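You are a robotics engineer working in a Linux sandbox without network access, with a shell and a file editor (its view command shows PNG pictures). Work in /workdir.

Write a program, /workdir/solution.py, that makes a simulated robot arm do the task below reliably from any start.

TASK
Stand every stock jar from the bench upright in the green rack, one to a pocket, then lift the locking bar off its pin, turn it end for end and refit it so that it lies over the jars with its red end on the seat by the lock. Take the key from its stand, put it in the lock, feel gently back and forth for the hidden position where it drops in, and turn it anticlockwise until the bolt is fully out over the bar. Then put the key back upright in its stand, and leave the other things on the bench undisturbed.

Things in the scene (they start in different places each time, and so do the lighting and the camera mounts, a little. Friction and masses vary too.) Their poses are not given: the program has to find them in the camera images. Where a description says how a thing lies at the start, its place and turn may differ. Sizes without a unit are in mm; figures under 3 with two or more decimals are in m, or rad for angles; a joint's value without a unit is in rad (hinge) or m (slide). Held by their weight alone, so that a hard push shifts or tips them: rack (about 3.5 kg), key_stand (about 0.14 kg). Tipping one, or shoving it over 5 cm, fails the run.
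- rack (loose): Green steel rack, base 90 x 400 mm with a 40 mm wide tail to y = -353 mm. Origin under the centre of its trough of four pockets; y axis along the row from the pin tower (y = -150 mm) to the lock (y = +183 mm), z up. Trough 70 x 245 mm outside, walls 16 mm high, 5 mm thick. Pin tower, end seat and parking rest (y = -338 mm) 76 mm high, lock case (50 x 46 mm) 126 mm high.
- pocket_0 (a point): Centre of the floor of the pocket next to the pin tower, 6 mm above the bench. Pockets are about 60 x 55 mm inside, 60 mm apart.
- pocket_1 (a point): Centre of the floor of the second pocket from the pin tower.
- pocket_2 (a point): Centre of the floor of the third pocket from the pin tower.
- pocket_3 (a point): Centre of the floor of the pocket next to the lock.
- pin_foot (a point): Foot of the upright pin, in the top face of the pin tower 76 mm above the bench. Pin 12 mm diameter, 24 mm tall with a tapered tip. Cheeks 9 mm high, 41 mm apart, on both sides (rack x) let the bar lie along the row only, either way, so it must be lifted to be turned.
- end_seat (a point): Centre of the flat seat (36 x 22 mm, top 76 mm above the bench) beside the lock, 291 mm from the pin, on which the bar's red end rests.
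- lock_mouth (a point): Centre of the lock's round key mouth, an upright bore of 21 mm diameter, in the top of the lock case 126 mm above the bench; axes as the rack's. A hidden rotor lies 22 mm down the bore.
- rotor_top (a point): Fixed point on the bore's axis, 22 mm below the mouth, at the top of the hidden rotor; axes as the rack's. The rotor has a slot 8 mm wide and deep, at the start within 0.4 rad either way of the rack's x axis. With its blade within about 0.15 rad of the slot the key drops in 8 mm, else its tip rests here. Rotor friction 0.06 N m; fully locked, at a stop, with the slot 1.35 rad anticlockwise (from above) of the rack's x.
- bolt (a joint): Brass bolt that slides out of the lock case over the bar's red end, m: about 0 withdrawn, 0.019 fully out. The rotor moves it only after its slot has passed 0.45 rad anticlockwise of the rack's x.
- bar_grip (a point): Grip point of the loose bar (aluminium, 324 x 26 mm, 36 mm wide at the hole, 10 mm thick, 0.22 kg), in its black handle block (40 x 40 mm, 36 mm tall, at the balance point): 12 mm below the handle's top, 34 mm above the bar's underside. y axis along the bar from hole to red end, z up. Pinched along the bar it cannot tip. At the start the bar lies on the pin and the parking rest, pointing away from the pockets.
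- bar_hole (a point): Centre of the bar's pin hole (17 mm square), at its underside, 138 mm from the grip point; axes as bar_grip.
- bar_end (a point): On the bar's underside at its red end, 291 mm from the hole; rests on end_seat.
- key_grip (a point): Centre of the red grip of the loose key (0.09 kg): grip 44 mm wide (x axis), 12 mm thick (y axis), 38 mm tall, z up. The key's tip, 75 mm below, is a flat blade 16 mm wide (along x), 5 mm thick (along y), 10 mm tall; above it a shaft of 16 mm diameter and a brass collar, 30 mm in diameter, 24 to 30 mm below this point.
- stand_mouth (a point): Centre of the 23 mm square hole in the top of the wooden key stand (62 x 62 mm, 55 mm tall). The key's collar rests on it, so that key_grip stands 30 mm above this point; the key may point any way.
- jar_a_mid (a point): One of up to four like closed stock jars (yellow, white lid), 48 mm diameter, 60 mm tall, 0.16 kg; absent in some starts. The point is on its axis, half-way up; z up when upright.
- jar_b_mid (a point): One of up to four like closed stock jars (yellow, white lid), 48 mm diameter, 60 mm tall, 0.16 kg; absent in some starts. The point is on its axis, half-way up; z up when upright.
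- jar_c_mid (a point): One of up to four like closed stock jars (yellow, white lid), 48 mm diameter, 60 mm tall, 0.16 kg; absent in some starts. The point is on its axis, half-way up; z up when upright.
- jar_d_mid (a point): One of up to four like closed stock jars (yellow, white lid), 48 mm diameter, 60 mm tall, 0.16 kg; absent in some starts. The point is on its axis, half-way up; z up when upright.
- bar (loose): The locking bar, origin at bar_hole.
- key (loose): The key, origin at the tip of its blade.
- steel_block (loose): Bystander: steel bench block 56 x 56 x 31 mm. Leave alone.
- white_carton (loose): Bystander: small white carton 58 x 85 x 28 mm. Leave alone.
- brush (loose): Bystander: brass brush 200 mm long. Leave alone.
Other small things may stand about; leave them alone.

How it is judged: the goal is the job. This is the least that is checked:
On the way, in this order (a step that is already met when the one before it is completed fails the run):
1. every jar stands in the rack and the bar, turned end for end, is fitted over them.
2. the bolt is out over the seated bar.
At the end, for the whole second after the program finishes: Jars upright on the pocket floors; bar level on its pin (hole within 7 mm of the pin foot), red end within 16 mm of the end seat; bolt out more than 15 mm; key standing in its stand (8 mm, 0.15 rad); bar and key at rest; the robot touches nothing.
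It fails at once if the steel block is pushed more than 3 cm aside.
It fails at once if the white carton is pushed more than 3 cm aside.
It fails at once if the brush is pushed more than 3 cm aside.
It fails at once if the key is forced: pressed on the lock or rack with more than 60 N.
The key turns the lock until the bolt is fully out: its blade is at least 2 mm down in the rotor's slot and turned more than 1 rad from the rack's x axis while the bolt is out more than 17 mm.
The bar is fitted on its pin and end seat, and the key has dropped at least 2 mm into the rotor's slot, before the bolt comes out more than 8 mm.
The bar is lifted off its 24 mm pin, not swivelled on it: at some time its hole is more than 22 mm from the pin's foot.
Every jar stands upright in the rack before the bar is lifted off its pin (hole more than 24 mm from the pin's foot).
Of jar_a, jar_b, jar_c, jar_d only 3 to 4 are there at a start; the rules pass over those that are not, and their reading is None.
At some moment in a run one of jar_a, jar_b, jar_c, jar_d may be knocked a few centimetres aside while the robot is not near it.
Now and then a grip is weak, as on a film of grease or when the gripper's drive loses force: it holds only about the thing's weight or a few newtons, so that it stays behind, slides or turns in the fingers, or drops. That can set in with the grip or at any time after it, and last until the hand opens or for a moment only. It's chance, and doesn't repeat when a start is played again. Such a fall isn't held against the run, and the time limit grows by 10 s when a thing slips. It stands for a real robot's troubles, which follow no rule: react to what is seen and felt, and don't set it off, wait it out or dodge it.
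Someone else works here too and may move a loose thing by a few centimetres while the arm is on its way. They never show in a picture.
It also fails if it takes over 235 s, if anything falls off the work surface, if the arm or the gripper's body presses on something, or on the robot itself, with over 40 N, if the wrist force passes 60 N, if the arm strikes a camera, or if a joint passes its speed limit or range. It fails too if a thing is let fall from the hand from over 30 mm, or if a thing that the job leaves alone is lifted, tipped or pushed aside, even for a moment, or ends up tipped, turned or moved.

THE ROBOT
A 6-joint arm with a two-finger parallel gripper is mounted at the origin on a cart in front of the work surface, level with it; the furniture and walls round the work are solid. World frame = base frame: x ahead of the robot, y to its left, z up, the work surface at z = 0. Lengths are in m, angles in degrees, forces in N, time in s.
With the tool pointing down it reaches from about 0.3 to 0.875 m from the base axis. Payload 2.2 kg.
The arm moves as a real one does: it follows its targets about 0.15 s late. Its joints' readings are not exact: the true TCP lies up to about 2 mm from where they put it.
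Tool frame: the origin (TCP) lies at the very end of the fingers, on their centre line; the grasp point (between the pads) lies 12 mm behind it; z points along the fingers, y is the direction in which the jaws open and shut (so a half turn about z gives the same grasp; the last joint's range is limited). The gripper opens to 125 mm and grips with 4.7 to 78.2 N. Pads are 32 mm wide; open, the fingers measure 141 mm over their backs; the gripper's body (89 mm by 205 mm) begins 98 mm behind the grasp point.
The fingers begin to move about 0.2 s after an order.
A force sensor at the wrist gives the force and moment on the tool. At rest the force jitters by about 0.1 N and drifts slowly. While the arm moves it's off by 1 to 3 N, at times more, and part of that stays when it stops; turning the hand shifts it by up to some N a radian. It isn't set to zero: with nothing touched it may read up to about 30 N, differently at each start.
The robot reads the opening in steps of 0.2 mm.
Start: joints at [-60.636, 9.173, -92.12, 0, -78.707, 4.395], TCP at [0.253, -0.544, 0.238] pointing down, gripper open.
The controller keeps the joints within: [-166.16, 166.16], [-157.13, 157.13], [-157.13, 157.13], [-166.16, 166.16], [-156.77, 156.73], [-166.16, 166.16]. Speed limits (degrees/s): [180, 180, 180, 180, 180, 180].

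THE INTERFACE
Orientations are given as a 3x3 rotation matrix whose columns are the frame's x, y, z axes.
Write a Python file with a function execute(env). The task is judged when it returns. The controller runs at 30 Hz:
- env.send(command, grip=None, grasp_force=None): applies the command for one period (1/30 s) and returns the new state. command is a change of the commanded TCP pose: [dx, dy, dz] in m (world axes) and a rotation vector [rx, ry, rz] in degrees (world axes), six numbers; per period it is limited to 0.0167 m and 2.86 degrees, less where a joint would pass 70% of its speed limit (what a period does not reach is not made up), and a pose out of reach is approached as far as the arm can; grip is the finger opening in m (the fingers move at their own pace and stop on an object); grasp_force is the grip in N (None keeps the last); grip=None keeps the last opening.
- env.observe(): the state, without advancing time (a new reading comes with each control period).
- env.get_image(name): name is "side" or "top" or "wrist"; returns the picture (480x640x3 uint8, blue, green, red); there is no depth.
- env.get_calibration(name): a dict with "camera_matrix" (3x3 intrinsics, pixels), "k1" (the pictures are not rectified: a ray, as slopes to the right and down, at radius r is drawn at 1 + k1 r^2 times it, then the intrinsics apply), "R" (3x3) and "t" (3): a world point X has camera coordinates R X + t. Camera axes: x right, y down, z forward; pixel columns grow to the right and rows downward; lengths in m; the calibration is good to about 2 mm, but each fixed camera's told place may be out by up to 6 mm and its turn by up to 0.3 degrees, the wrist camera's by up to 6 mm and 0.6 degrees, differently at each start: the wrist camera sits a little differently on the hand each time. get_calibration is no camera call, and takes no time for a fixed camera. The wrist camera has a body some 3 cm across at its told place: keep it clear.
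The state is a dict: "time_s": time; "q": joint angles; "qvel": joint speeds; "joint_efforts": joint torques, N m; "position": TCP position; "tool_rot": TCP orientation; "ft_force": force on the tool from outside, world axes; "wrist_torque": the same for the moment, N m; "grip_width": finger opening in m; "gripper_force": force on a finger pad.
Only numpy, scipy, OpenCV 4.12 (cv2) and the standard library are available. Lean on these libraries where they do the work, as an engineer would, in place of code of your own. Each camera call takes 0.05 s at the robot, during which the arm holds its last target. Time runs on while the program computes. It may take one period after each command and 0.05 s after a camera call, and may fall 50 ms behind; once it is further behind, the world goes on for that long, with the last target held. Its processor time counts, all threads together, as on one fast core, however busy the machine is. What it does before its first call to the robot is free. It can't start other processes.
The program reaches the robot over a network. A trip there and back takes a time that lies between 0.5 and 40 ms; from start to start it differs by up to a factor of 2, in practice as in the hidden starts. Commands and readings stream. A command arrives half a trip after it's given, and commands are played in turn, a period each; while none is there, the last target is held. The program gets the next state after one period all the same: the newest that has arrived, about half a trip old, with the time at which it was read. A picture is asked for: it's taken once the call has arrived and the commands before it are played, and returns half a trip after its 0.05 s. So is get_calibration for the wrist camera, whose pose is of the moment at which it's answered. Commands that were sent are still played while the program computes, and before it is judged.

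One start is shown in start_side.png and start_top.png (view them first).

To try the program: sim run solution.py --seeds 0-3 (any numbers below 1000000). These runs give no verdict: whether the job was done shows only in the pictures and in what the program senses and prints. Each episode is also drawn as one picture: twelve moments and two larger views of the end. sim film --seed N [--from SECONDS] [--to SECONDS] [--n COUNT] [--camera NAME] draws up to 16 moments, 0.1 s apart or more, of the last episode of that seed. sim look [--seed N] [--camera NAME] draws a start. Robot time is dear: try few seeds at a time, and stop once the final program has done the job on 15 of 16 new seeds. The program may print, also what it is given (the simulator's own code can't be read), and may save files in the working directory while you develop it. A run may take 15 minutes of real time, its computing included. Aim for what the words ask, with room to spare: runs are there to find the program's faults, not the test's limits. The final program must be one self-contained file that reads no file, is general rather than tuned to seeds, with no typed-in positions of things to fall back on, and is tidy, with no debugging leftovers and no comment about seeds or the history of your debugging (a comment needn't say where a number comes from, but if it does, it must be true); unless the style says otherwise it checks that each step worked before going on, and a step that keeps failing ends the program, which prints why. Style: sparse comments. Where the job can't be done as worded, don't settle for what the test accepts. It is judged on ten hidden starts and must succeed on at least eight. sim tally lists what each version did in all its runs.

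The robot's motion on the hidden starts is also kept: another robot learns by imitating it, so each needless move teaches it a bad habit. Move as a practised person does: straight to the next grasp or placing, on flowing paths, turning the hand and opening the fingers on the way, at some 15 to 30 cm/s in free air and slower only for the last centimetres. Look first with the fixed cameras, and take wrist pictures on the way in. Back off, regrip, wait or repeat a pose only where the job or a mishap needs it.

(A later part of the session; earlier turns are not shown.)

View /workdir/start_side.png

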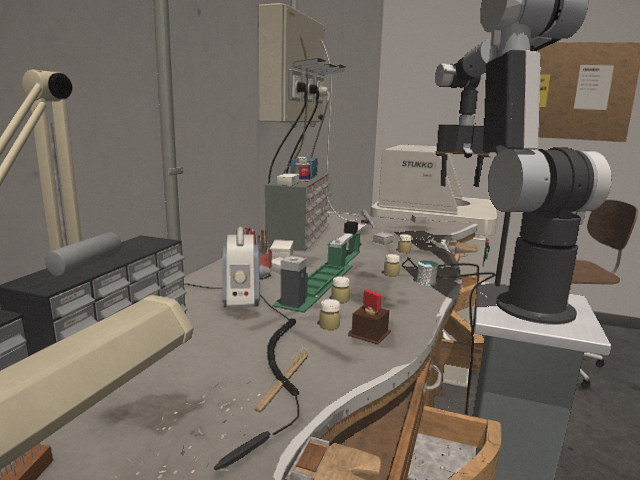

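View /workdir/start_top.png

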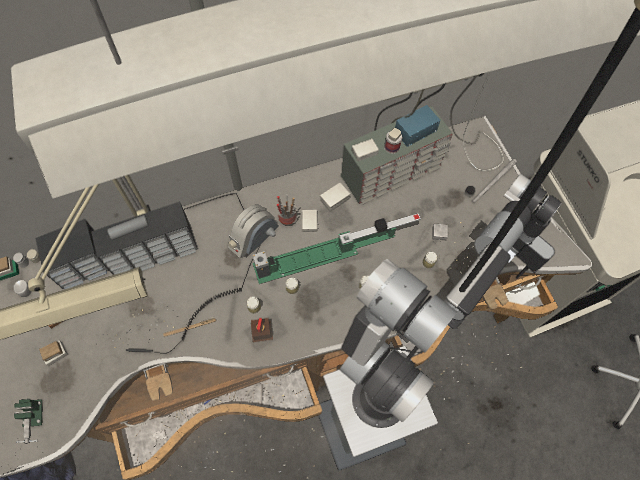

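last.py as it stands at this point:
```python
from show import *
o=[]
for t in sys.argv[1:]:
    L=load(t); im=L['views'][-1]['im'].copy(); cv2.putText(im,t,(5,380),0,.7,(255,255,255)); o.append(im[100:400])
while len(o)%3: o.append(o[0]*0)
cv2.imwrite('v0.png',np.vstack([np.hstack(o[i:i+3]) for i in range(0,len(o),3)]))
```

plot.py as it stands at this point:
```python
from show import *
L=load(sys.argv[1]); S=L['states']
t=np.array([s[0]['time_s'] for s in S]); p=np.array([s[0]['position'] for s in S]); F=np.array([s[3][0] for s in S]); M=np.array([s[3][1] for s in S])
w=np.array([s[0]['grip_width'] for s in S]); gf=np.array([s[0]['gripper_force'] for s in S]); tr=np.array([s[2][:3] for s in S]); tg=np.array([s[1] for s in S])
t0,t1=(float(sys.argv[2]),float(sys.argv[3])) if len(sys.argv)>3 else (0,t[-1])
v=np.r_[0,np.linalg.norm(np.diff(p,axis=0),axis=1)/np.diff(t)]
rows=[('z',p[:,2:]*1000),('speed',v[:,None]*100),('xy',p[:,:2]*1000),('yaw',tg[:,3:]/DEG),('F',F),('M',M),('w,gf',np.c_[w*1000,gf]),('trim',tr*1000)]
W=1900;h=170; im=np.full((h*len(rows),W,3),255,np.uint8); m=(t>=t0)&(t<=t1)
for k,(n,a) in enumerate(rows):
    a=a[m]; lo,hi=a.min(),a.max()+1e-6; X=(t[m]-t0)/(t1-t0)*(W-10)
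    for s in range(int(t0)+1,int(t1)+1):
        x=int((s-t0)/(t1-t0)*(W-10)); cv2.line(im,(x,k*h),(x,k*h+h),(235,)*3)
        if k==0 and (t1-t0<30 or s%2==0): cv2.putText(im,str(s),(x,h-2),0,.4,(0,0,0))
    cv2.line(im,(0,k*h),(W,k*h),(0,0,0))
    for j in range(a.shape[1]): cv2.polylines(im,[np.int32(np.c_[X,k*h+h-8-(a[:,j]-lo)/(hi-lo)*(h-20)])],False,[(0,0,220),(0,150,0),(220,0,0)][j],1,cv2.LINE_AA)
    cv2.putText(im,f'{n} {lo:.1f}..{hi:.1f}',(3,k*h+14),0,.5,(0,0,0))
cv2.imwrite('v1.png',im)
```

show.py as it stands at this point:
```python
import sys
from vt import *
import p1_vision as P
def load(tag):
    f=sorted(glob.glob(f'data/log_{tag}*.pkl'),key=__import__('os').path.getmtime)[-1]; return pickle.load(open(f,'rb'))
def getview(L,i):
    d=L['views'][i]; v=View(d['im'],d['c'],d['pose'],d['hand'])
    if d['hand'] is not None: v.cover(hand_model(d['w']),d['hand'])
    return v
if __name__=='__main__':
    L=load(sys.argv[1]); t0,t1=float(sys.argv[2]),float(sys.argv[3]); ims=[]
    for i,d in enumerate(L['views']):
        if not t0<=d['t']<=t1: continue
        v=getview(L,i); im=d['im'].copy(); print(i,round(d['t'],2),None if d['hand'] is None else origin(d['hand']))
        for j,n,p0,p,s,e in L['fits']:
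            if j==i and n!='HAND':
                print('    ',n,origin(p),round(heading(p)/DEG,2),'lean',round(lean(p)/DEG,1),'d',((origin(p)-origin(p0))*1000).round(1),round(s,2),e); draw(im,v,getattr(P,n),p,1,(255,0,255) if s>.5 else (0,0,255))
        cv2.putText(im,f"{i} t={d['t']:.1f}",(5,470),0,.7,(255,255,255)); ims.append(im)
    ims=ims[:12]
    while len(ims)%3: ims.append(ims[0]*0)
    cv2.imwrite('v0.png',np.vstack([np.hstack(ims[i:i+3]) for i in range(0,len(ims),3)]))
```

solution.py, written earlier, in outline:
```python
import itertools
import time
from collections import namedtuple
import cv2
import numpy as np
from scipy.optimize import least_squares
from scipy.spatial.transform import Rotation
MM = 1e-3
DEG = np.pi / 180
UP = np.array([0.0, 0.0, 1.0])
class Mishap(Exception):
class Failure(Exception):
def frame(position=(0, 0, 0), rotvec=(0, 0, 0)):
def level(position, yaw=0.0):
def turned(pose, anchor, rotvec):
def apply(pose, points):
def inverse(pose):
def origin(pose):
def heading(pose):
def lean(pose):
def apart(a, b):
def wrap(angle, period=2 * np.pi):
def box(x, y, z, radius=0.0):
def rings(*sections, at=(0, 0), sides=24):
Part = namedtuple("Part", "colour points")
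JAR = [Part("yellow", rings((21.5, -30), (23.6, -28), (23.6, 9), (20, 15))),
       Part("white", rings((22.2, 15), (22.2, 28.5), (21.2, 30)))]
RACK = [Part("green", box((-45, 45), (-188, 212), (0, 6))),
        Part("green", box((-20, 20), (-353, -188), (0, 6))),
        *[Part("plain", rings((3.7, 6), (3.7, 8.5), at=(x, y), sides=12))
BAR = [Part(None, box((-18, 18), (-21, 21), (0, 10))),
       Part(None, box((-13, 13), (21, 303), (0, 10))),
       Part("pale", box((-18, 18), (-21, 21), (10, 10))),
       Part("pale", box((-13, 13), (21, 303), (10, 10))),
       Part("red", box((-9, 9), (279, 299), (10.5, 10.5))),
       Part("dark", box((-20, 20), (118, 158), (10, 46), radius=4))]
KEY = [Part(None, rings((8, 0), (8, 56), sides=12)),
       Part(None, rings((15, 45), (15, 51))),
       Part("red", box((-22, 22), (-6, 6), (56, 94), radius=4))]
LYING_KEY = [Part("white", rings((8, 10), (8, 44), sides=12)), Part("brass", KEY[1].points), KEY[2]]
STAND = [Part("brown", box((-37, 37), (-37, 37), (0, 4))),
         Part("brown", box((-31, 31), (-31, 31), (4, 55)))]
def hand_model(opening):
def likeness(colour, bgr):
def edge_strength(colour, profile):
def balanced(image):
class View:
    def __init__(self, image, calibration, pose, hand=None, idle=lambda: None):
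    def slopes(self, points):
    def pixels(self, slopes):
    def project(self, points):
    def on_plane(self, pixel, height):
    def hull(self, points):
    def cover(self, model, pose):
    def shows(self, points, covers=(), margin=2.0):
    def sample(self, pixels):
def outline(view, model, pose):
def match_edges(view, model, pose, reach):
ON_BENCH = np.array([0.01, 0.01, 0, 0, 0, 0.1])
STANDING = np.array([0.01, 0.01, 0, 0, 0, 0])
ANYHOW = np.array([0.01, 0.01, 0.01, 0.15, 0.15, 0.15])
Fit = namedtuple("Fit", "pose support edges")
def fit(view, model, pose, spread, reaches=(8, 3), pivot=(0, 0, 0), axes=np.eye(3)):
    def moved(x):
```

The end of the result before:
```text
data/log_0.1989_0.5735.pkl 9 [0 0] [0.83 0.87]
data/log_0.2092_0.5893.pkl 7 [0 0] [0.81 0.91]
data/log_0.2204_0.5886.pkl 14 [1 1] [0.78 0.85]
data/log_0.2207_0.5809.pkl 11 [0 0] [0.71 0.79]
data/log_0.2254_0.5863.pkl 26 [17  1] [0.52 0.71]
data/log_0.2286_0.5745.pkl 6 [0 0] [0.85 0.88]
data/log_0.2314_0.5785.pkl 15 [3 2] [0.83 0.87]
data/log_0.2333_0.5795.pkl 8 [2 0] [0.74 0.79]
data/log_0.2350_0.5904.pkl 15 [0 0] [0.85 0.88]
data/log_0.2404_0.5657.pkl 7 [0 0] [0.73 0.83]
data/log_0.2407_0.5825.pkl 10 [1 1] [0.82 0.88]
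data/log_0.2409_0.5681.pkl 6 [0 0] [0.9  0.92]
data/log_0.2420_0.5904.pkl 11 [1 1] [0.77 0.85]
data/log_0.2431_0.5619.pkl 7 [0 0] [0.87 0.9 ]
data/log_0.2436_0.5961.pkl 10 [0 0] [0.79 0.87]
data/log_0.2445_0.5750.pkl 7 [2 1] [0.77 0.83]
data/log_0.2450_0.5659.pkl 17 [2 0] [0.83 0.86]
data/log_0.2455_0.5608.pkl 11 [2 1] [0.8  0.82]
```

```bash
cd /workdir && sim run dev.py --seeds 15-16 2>&1 | tail -40
```

```text
seed 15: ran (48.92 s, 1.09 s of it while the program computed)
  peaks (forces smoothed over 0.04 s; joint_speed as a share of its limit): {'wrist_N': 5.34, 'joint_speed': 0.49}; upsets: ['jar_d knocked at 29.4 s']
  printed:
    [39.6] lock: drop_depth 0.00433545999940969 depth 0.008617258135341088 reached 1.7001276861545973 sweeps 1
    [45.0] done: jars racked, bar fitted, lock turned to its stop, key back in its stand
    jars {0: array([ 0.1, -0.1]), 2: array([0.2, 0.1]), 1: array([ 0.4, -0.1])} bar [ 0.6 -0.7  0. ] key [ 0.1  0.2 10. ]
    log 0.2254_0.5863
seed 16: ran (45.99 s, 0.35 s of it while the program computed)
  peaks (forces smoothed over 0.04 s; joint_speed as a share of its limit): {'wrist_N': 7.81, 'joint_speed': 0.47}; upsets: ['jar_b was moved 20 mm at 10.1 s']
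  printed:
    [4.5] racking a jar: it slipped from the fingers
    [37.1] lock: drop_depth 0.006 depth 0.009403274772759651 reached 1.6890513126106752 sweeps 1
    [42.6] done: jars racked, bar fitted, lock turned to its stop, key back in its stand
    jars {1: array([0.7, 0. ]), 2: array([0.8, 0.1]), 3: array([1. , 0.3])} bar [ 0.1 -0.5  0. ] key [ 0.2 -0.3 10. ]
    log 0.2181_0.5618
seed 15 drawn, picture: /workdir/pics/film_38_15.png
seed 16 drawn, picture: /workdir/pics/film_38_16.png
2 run
```

```bash
cd /workdir && python3 last.py 0.2254 0.2181 && python3 plot.py 0.2181 28 43
```

View /workdir/v0.png

View /workdir/v1.png

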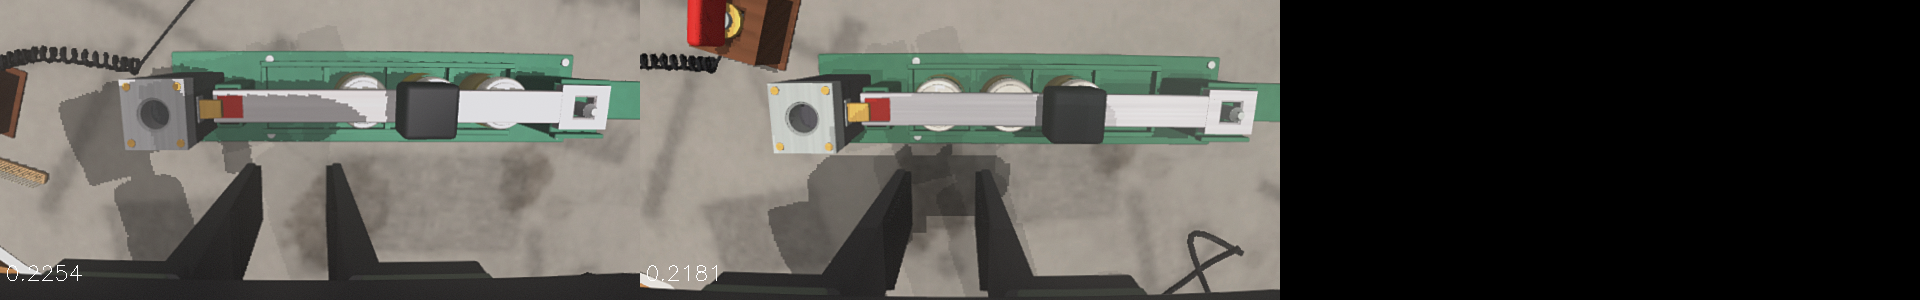

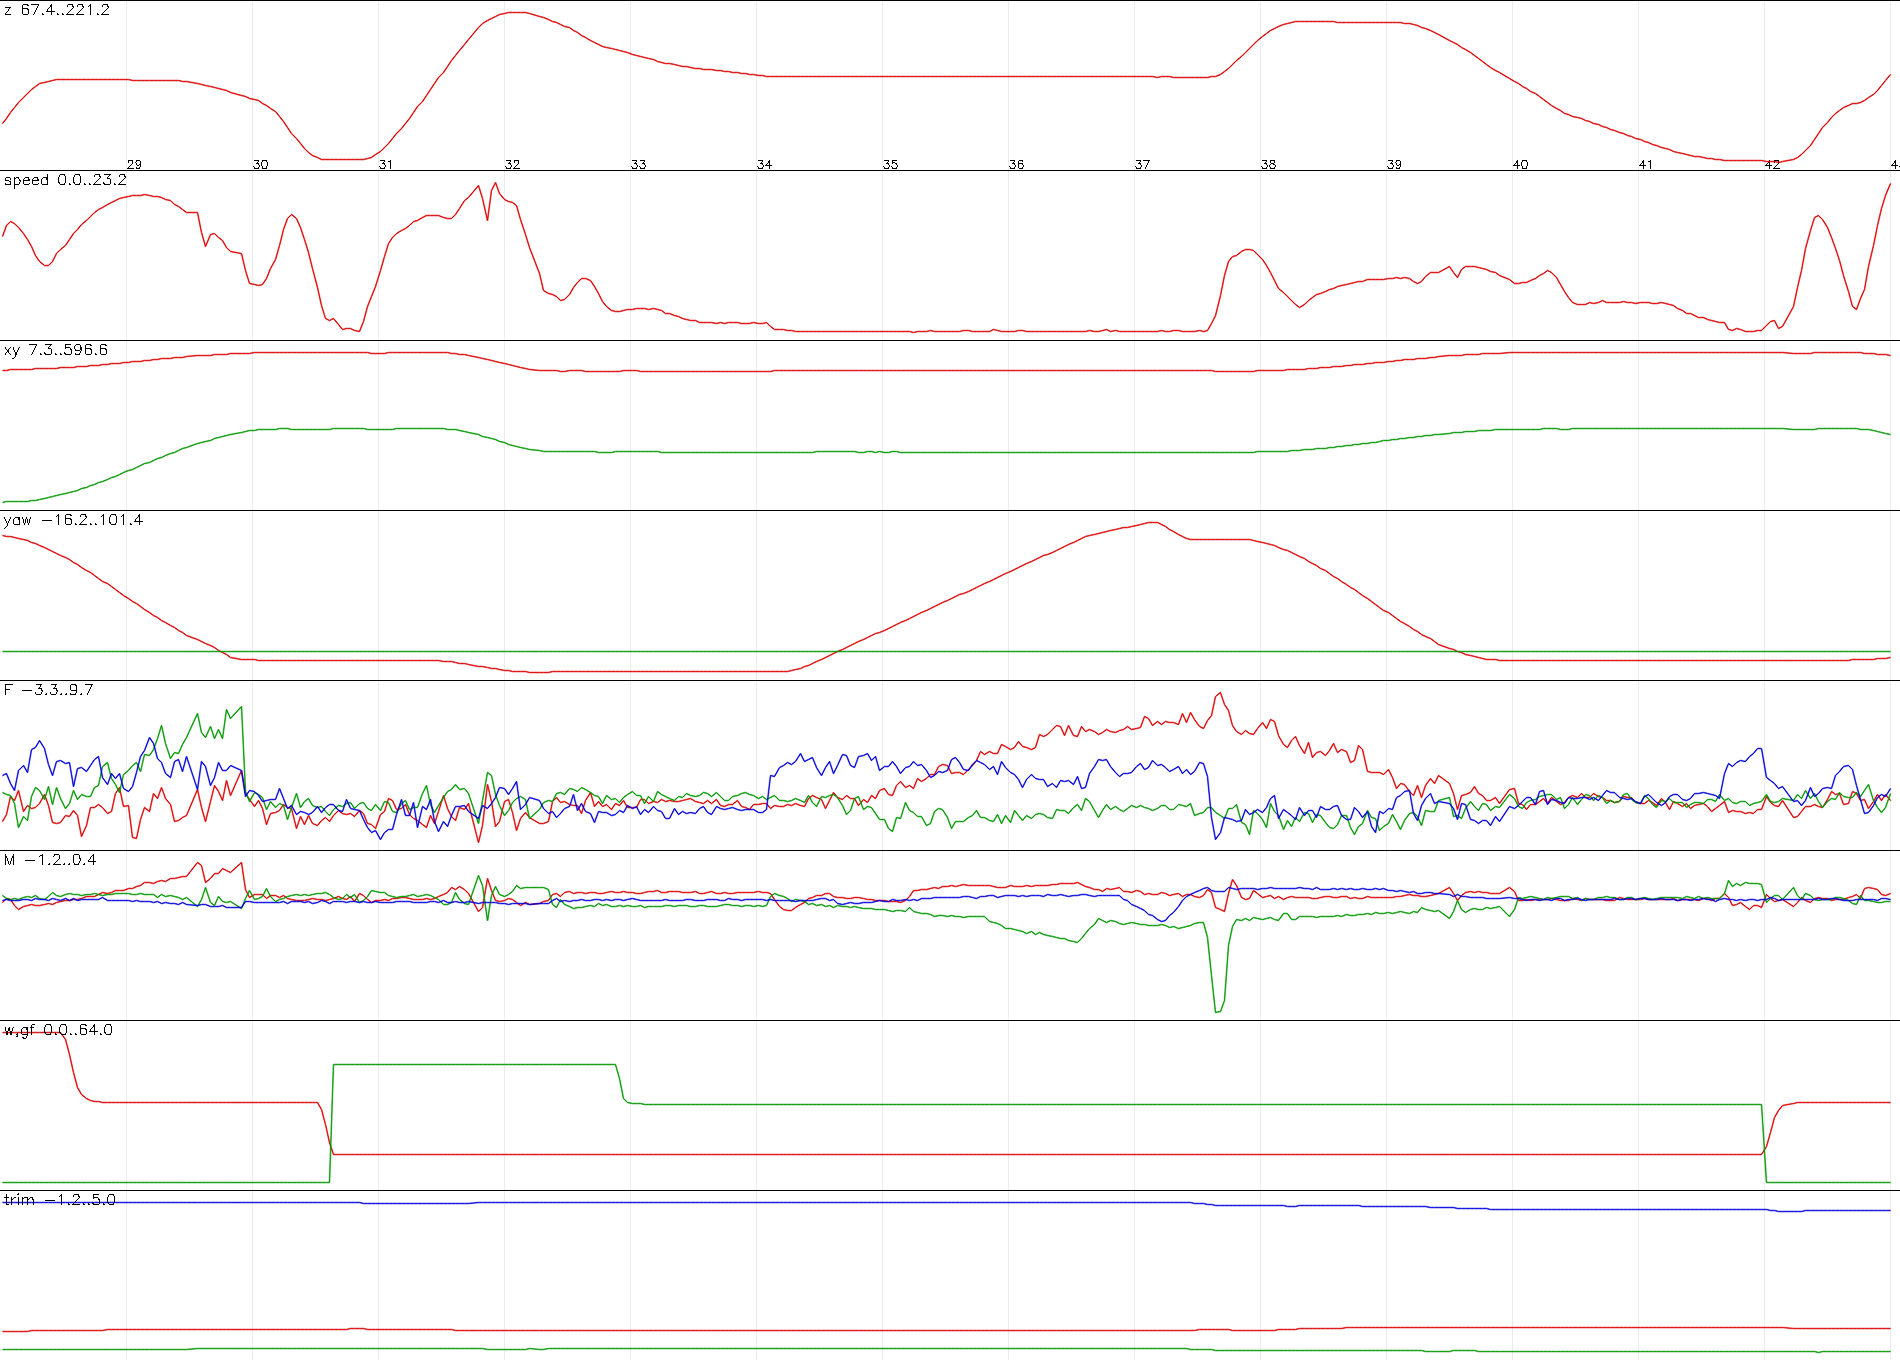

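```bash
cd /workdir && echo '{"kind":"BAR_GRIP","nth":[1],"delay":[0.1,3.5],"steps":"b","salt":1,"cap":45}' > drop.json && sim run drop.py --seeds 20-23 2>&1 | tail -60
```

```text
seed 20: ran (15.49 s, 0.46 s of it while the program computed)
  peaks (forces smoothed over 0.04 s; joint_speed as a share of its limit): {'wrist_N': 4.69, 'joint_speed': 0.32}; upsets: ['jar_a was moved 26 mm at 1.5 s']
  printed:
    drop BAR_GRIP 1 1.38
    [5.5] refitting the bar: it slipped from the fingers
    [14.2] done: jars racked, bar fitted, lock turned to its stop, key back in its stand
    jars {} bar [ 0.5 -0.7  0. ] key [-0.  0. 10.]
    log 0.2361_0.6010
seed 21: ran (19.99 s, 0.67 s of it while the program computed)
  peaks (forces smoothed over 0.04 s; joint_speed as a share of its limit): {'wrist_N': 4.19, 'joint_speed': 0.26}
  printed:
    drop BAR_GRIP 1 0.7
    [5.0] refitting the bar: it slipped from the fingers
    [18.6] stopped: a thing that was dropped or moved cannot be found
    jars {} bar [-132.6   41.7    0. ] key [-0.  0. 10.]
    log 0.2178_0.5635
seed 22: ran (22.46 s, 0.48 s of it while the program computed)
  peaks (forces smoothed over 0.04 s; joint_speed as a share of its limit): {'wrist_N': 4.86, 'joint_speed': 0.32}
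  printed:
    drop BAR_GRIP 1 3.0
    [7.6] refitting the bar: it slipped from the fingers
    [21.2] stopped: a thing that was dropped or moved cannot be found
    jars {} bar [-40.8  -9.7   0. ] key [-0.  0. 10.]
    log 0.2238_0.5576
seed 23: ran (28.67 s, 0.67 s of it while the program computed)
  peaks (forces smoothed over 0.04 s; joint_speed as a share of its limit): {'wrist_N': 5.04, 'joint_speed': 0.42}; upsets: ['jar_a was moved 27 mm at 2.1 s']
  printed:
    drop BAR_GRIP 1 1.08
    [5.5] refitting the bar: it slipped from the fingers
    [27.4] done: jars racked, bar fitted, lock turned to its stop, key back in its stand
    jars {} bar [ 0.6 -0.2 -0. ] key [ 3.8 -1.1 10. ]
    log 0.2061_0.5547
seed 20 drawn, picture: /workdir/pics/film_42_20.png
seed 21 drawn, picture: /workdir/pics/film_42_21.png
seed 22 drawn, picture: /workdir/pics/film_42_22.png
seed 23 drawn, picture: /workdir/pics/film_42_23.png
4 run
```

```bash
cd /workdir && python3 show.py 0.2178 5 20; cp v0.png va.png;  python3 show.py 0.2238 7 22
```

View /workdir/va.png

View /workdir/v0.png

```text
5 5.87 [ 0.5369 -0.1733  0.1678]
     BAR [ 0.4796 -0.0826  0.076 ] -148.11 lean 0.0 d [-1.3 -2.4  0. ] 0.07 12
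     BAR [ 0.4798 -0.0816  0.0826] -147.77 lean 9.7 d [-1.1 -1.4  6.6] 0.06 14
6 6.73 [ 0.5384 -0.1734  0.2621]
     BAR [ 0.4768 -0.0887  0.076 ] -146.63 lean 0.0 d [-4.1 -8.5  0. ] 0.08 17
     BAR [ 0.4778 -0.0909  0.1405] -146.24 lean 27.2 d [ -3.1 -10.8  64.5] 0.08 19
7 8.35 [ 0.537  -0.0134  0.2699]
     BAR [ 0.4872 -0.0748  0.076 ] -147.29 lean 0.0 d [6.3 5.4 0. ] 0.05 13
     BAR [ 0.4913 -0.0634  0.0848] -154.36 lean 12.4 d [10.4 16.8  8.8] 0.05 12
8 10.7 [ 0.5382 -0.3328  0.2709]
     BAR [ 0.4839 -0.082   0.076 ] -147.1 lean 0.0 d [ 3.  -1.8  0. ] 0.09 9
     BAR [ 0.4783 -0.0867  0.0701] -146.84 lean 11.5 d [-2.6 -6.5 -5.9] 0.08 13
9 12.43 [ 0.4373 -0.173   0.2701]
     BAR [ 0.4839 -0.0762  0.076 ] -149.12 lean 0.0 d [3. 4. 0.] 0.08 13
     BAR [ 0.4847 -0.0792  0.0937] -147.2 lean 16.1 d [ 3.7  1.  17.7] 0.07 22
10 14.85 [0.5381 0.1471 0.2709]
     BAR [ 0.5045 -0.0644  0.076 ] -165.64 lean 0.0 d [23.6 15.7  0. ] 0.07 6
     BAR [ 0.5113 -0.0628  0.0782] -170.03 lean 0.5 d [30.4 17.4  2.2] 0.06 5
11 18.62 [ 0.5372 -0.492   0.27  ]
     BAR [ 0.4809 -0.0802  0.076 ] -146.95 lean 0.0 d [0. 0. 0.] 0.0 0
     BAR [ 0.4809 -0.0802  0.076 ] -146.95 lean 0.0 d [0. 0. 0.] 0.0 0
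5 7.53 [0.5728 0.0817 0.1397]
     BAR [ 0.5563 -0.0569  0.1234] -6.7 lean 0.1 d [-1.   1.2 -0. ] 0.06 13
6 8.42 [0.5948 0.0994 0.151 ]
     BAR [ 0.5747 -0.0567  0.076 ] -1.08 lean 0.0 d [ 0.9 -3.7  0. ] 0.08 17
     BAR [ 0.5732 -0.0413  0.0271] 0.46 lean 19.9 d [ -0.5  11.7 -48.9] 0.09 27
7 9.3 [0.5956 0.0999 0.2613]
     BAR [ 0.5723 -0.0395  0.076 ] -4.68 lean 0.0 d [-1.5 13.5  0. ] 0.14 33
     BAR [ 0.5716 -0.0439  0.082 ] -2.59 lean 14.4 d [-2.2  9.1  6. ] 0.06 31
8 10.91 [0.5946 0.2592 0.2701]
     BAR [ 0.6088 -0.0577  0.076 ] 6.88 lean 0.0 d [35.1 -4.7  0. ] 0.28 29
     BAR [ 0.6079 -0.0566  0.0713] 6.59 lean 2.1 d [34.1 -3.6 -4.7] 0.26 27
9 13.25 [ 0.5943 -0.0596  0.2694]
     BAR [ 0.5736 -0.0511  0.076 ] -3.25 lean 0.0 d [-0.2  1.9  0. ] 0.0 20
     BAR [ 0.5798 -0.0486  0.1463] -0.77 lean 22.2 d [ 6.   4.4 70.3] 0.09 35
10 14.98 [0.4944 0.0994 0.2702]
     BAR [ 0.5817 -0.0463  0.076 ] 0.06 lean 0.0 d [ 7.9  6.7 -0. ] 0.07 17
     BAR [ 0.6118 -0.0481  0.0893] 6.34 lean 26.3 d [38.1  4.9 13.3] 0.14 31
11 17.39 [0.5941 0.42   0.2706]
     BAR [ 0.5738 -0.053   0.076 ] -2.35 lean 0.0 d [0. 0. 0.] 0.0 0
     BAR [ 0.5738 -0.053   0.076 ] -2.35 lean 0.0 d [0. 0. 0.] 0.0 0
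12 21.11 [ 0.5948 -0.2196  0.2702]
     BAR [ 0.5744 -0.0665  0.076 ] 1.19 lean 0.0 d [  0.6 -13.5   0. ] 0.2 16
     BAR [ 0.5743 -0.07    0.0935] 1.07 lean 7.0 d [  0.6 -17.   17.5] 0.2 18
```

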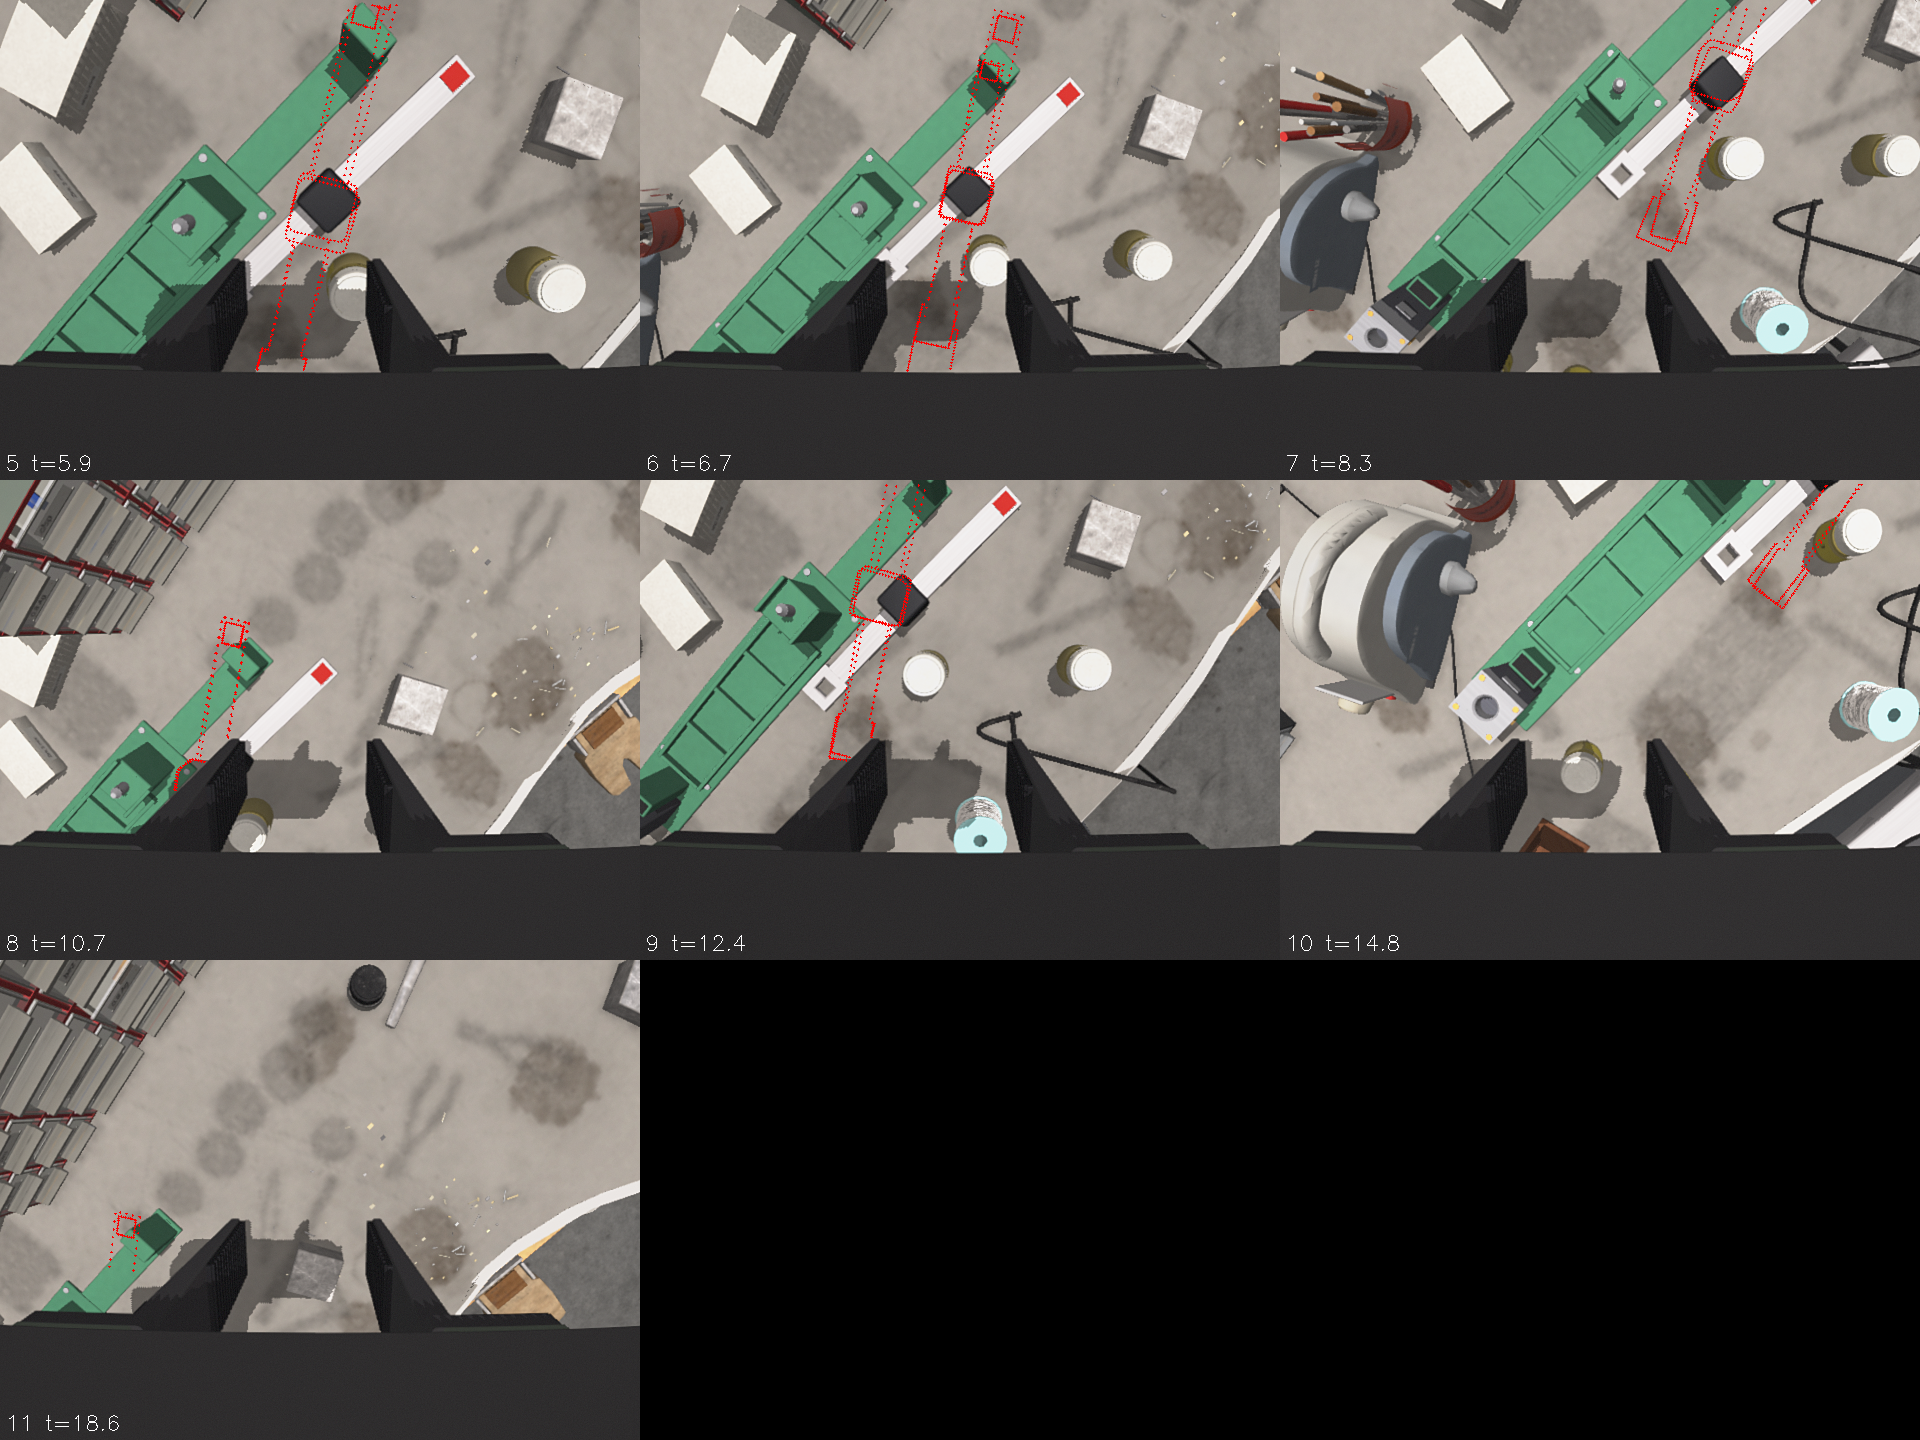

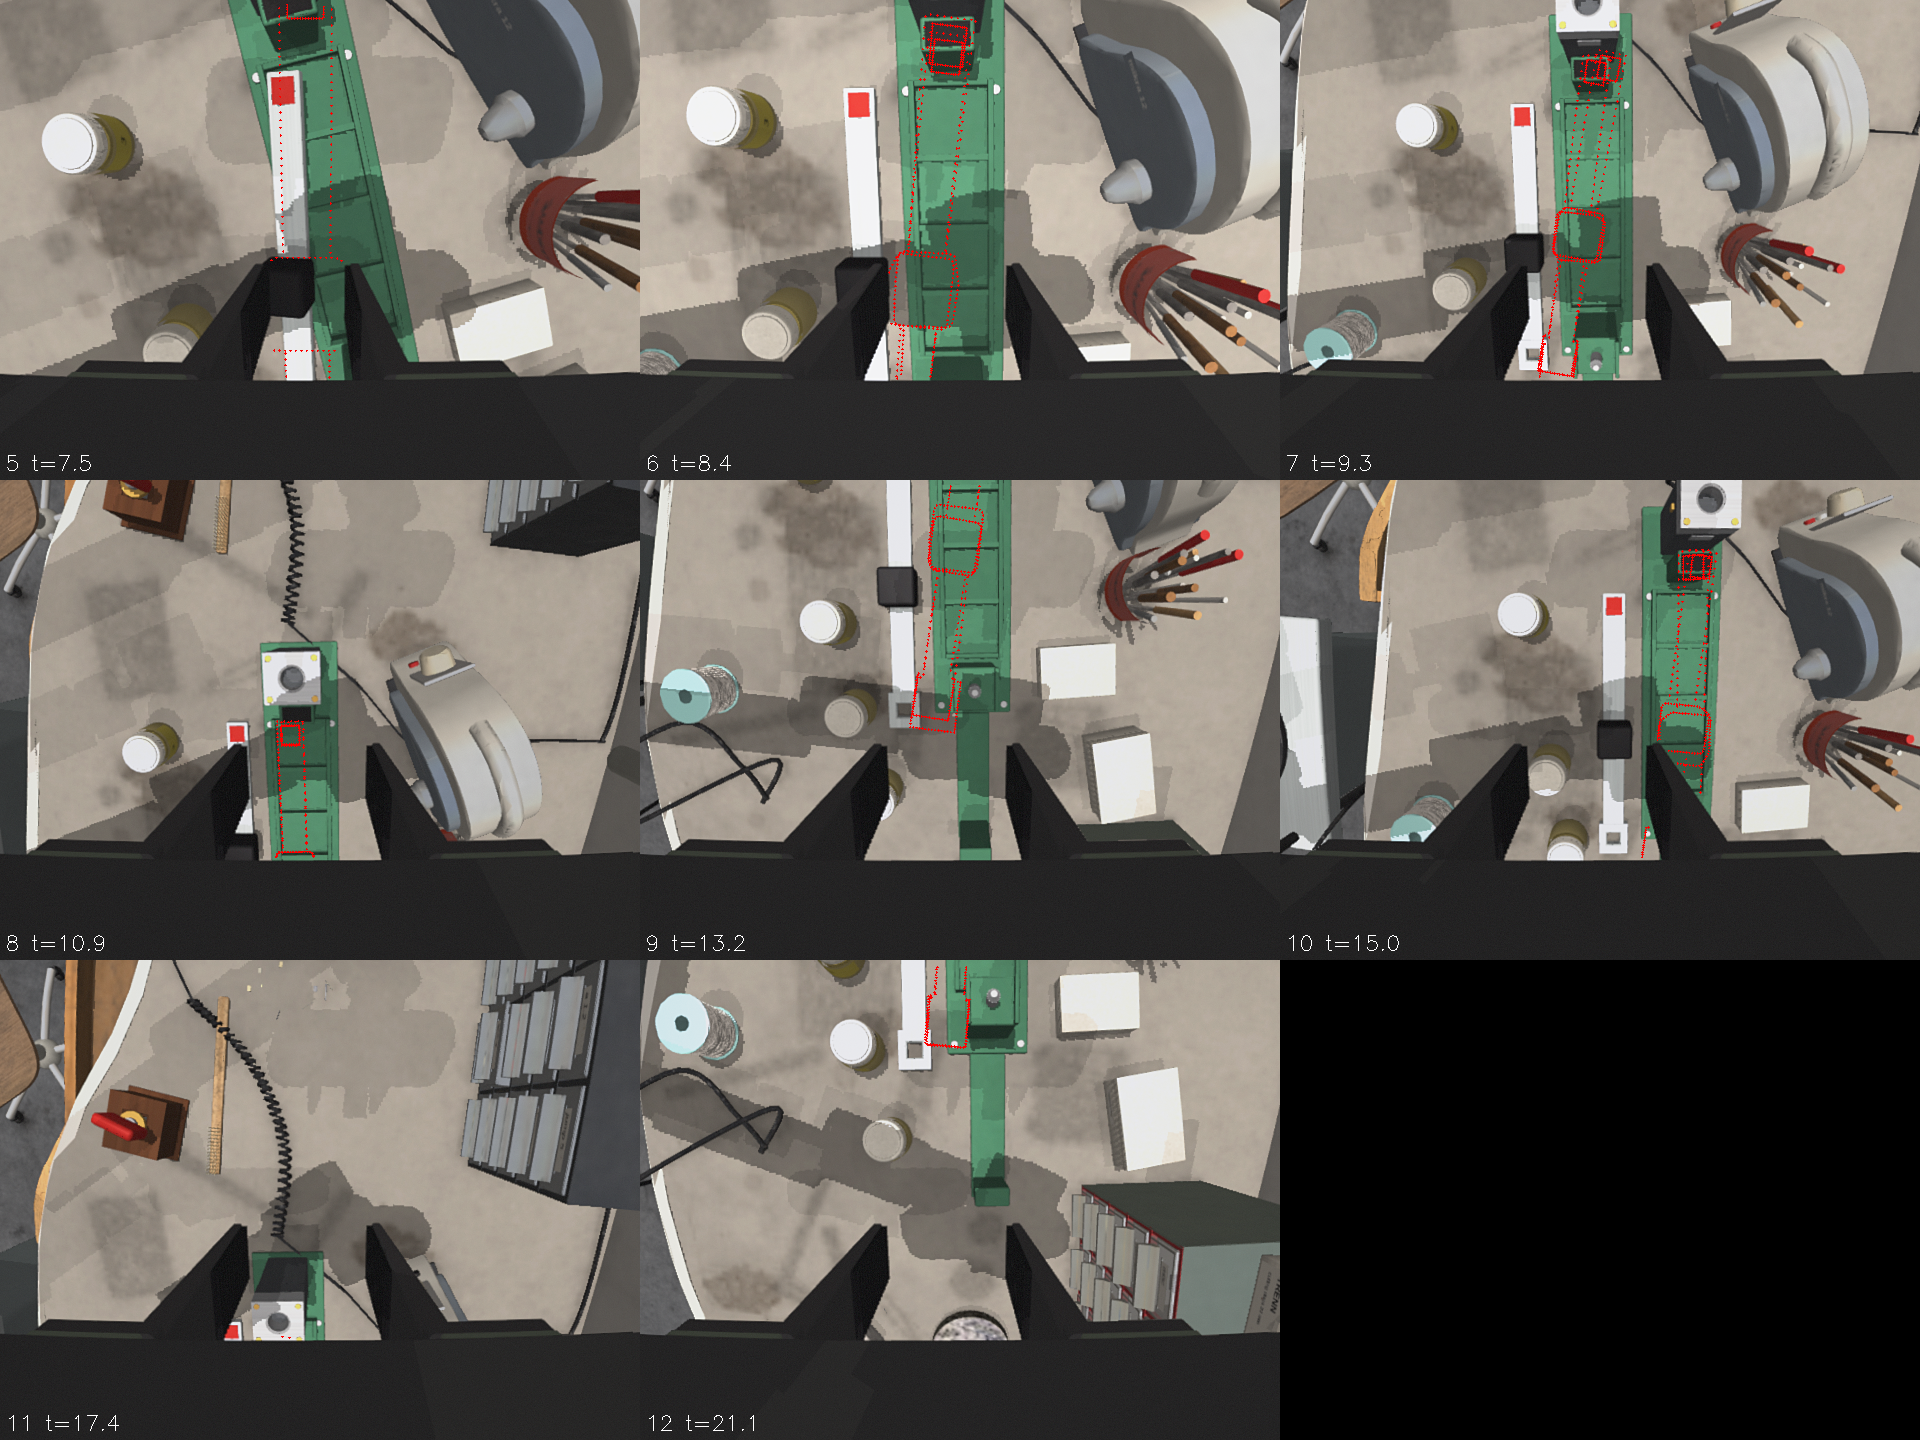

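```bash
cd /workdir && cat > t9.py <<'E'
from show import *
import solution as S
for tag,ids in (('0.2178',(5,6,7,9)),('0.2238',(6,7,10))):
  L=load(tag)
  for i in ids:
    d=L['views'][i]; v=S.View(d['im'],d['c'],d['pose'],d['hand']); v.cover(S.hand_model(d['w']),d['hand'])
    print(tag,i,'dark',S.blobs(v,'dark',.07,(6e-4,6e-3)),'red',S.blobs(v,'red',.05,(1e-4,8e-4)))
    g=S.Scene.bar_guesses(v); f=S.best_fit(v,S.BAR,g,S.BAR_HANDLE); print('  ',len(g),f.support,f.edges,None if f.pose is None else (origin(f.pose),lean(f.pose)/DEG))
L=load('0.2178'); v=getview(L,5); print(v.image[200,328],v.image[420,300],v.image[190,335])
L=load('0.2238'); v=getview(L,10); print(v.image[258,334],v.image[420,300])
E
python3 t9.py
```

```text
0.2178 5 dark [] red [array([ 0.5541, -0.3415,  0.05  ])]
   0 0.0 0 None
0.2178 6 dark [] red [array([ 0.7692, -0.217 ,  0.05  ]), array([ 0.553 , -0.3444,  0.05  ]), array([0.7536, 0.0555, 0.05  ])]
   0 0.0 0 None
0.2178 7 dark [] red [array([0.7534, 0.0579, 0.05  ]), array([0.8397, 0.1254, 0.05  ]), array([0.8246, 0.1537, 0.05  ]), array([0.7695, 0.1156, 0.05  ])]
   0 0.0 0 None
0.2178 9 dark [] red [array([ 0.5447, -0.3446,  0.05  ])]
   0 0.0 0 None
0.2238 6 dark [] red [array([0.5164, 0.2005, 0.05  ]), array([0.7565, 0.095 , 0.05  ]), array([0.8368, 0.0889, 0.05  ])]
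   0 0.0 0 None
0.2238 7 dark [] red [array([0.5142, 0.2009, 0.05  ]), array([0.7565, 0.1017, 0.05  ]), array([0.8322, 0.0902, 0.05  ])]
   0 0.0 0 None
0.2238 10 dark [] red [array([0.5058, 0.2003, 0.05  ]), array([0.7526, 0.0966, 0.05  ]), array([0.8378, 0.0939, 0.05  ])]
   0 0.0 0 None
[61.8702 55.4017 53.4203] [40.7513 37.4017 37.265 ] [62.9261 57.4017 54.3706]
[46.156  41.8217 41.3534] [34.3486 30.8684 30.0752]
```

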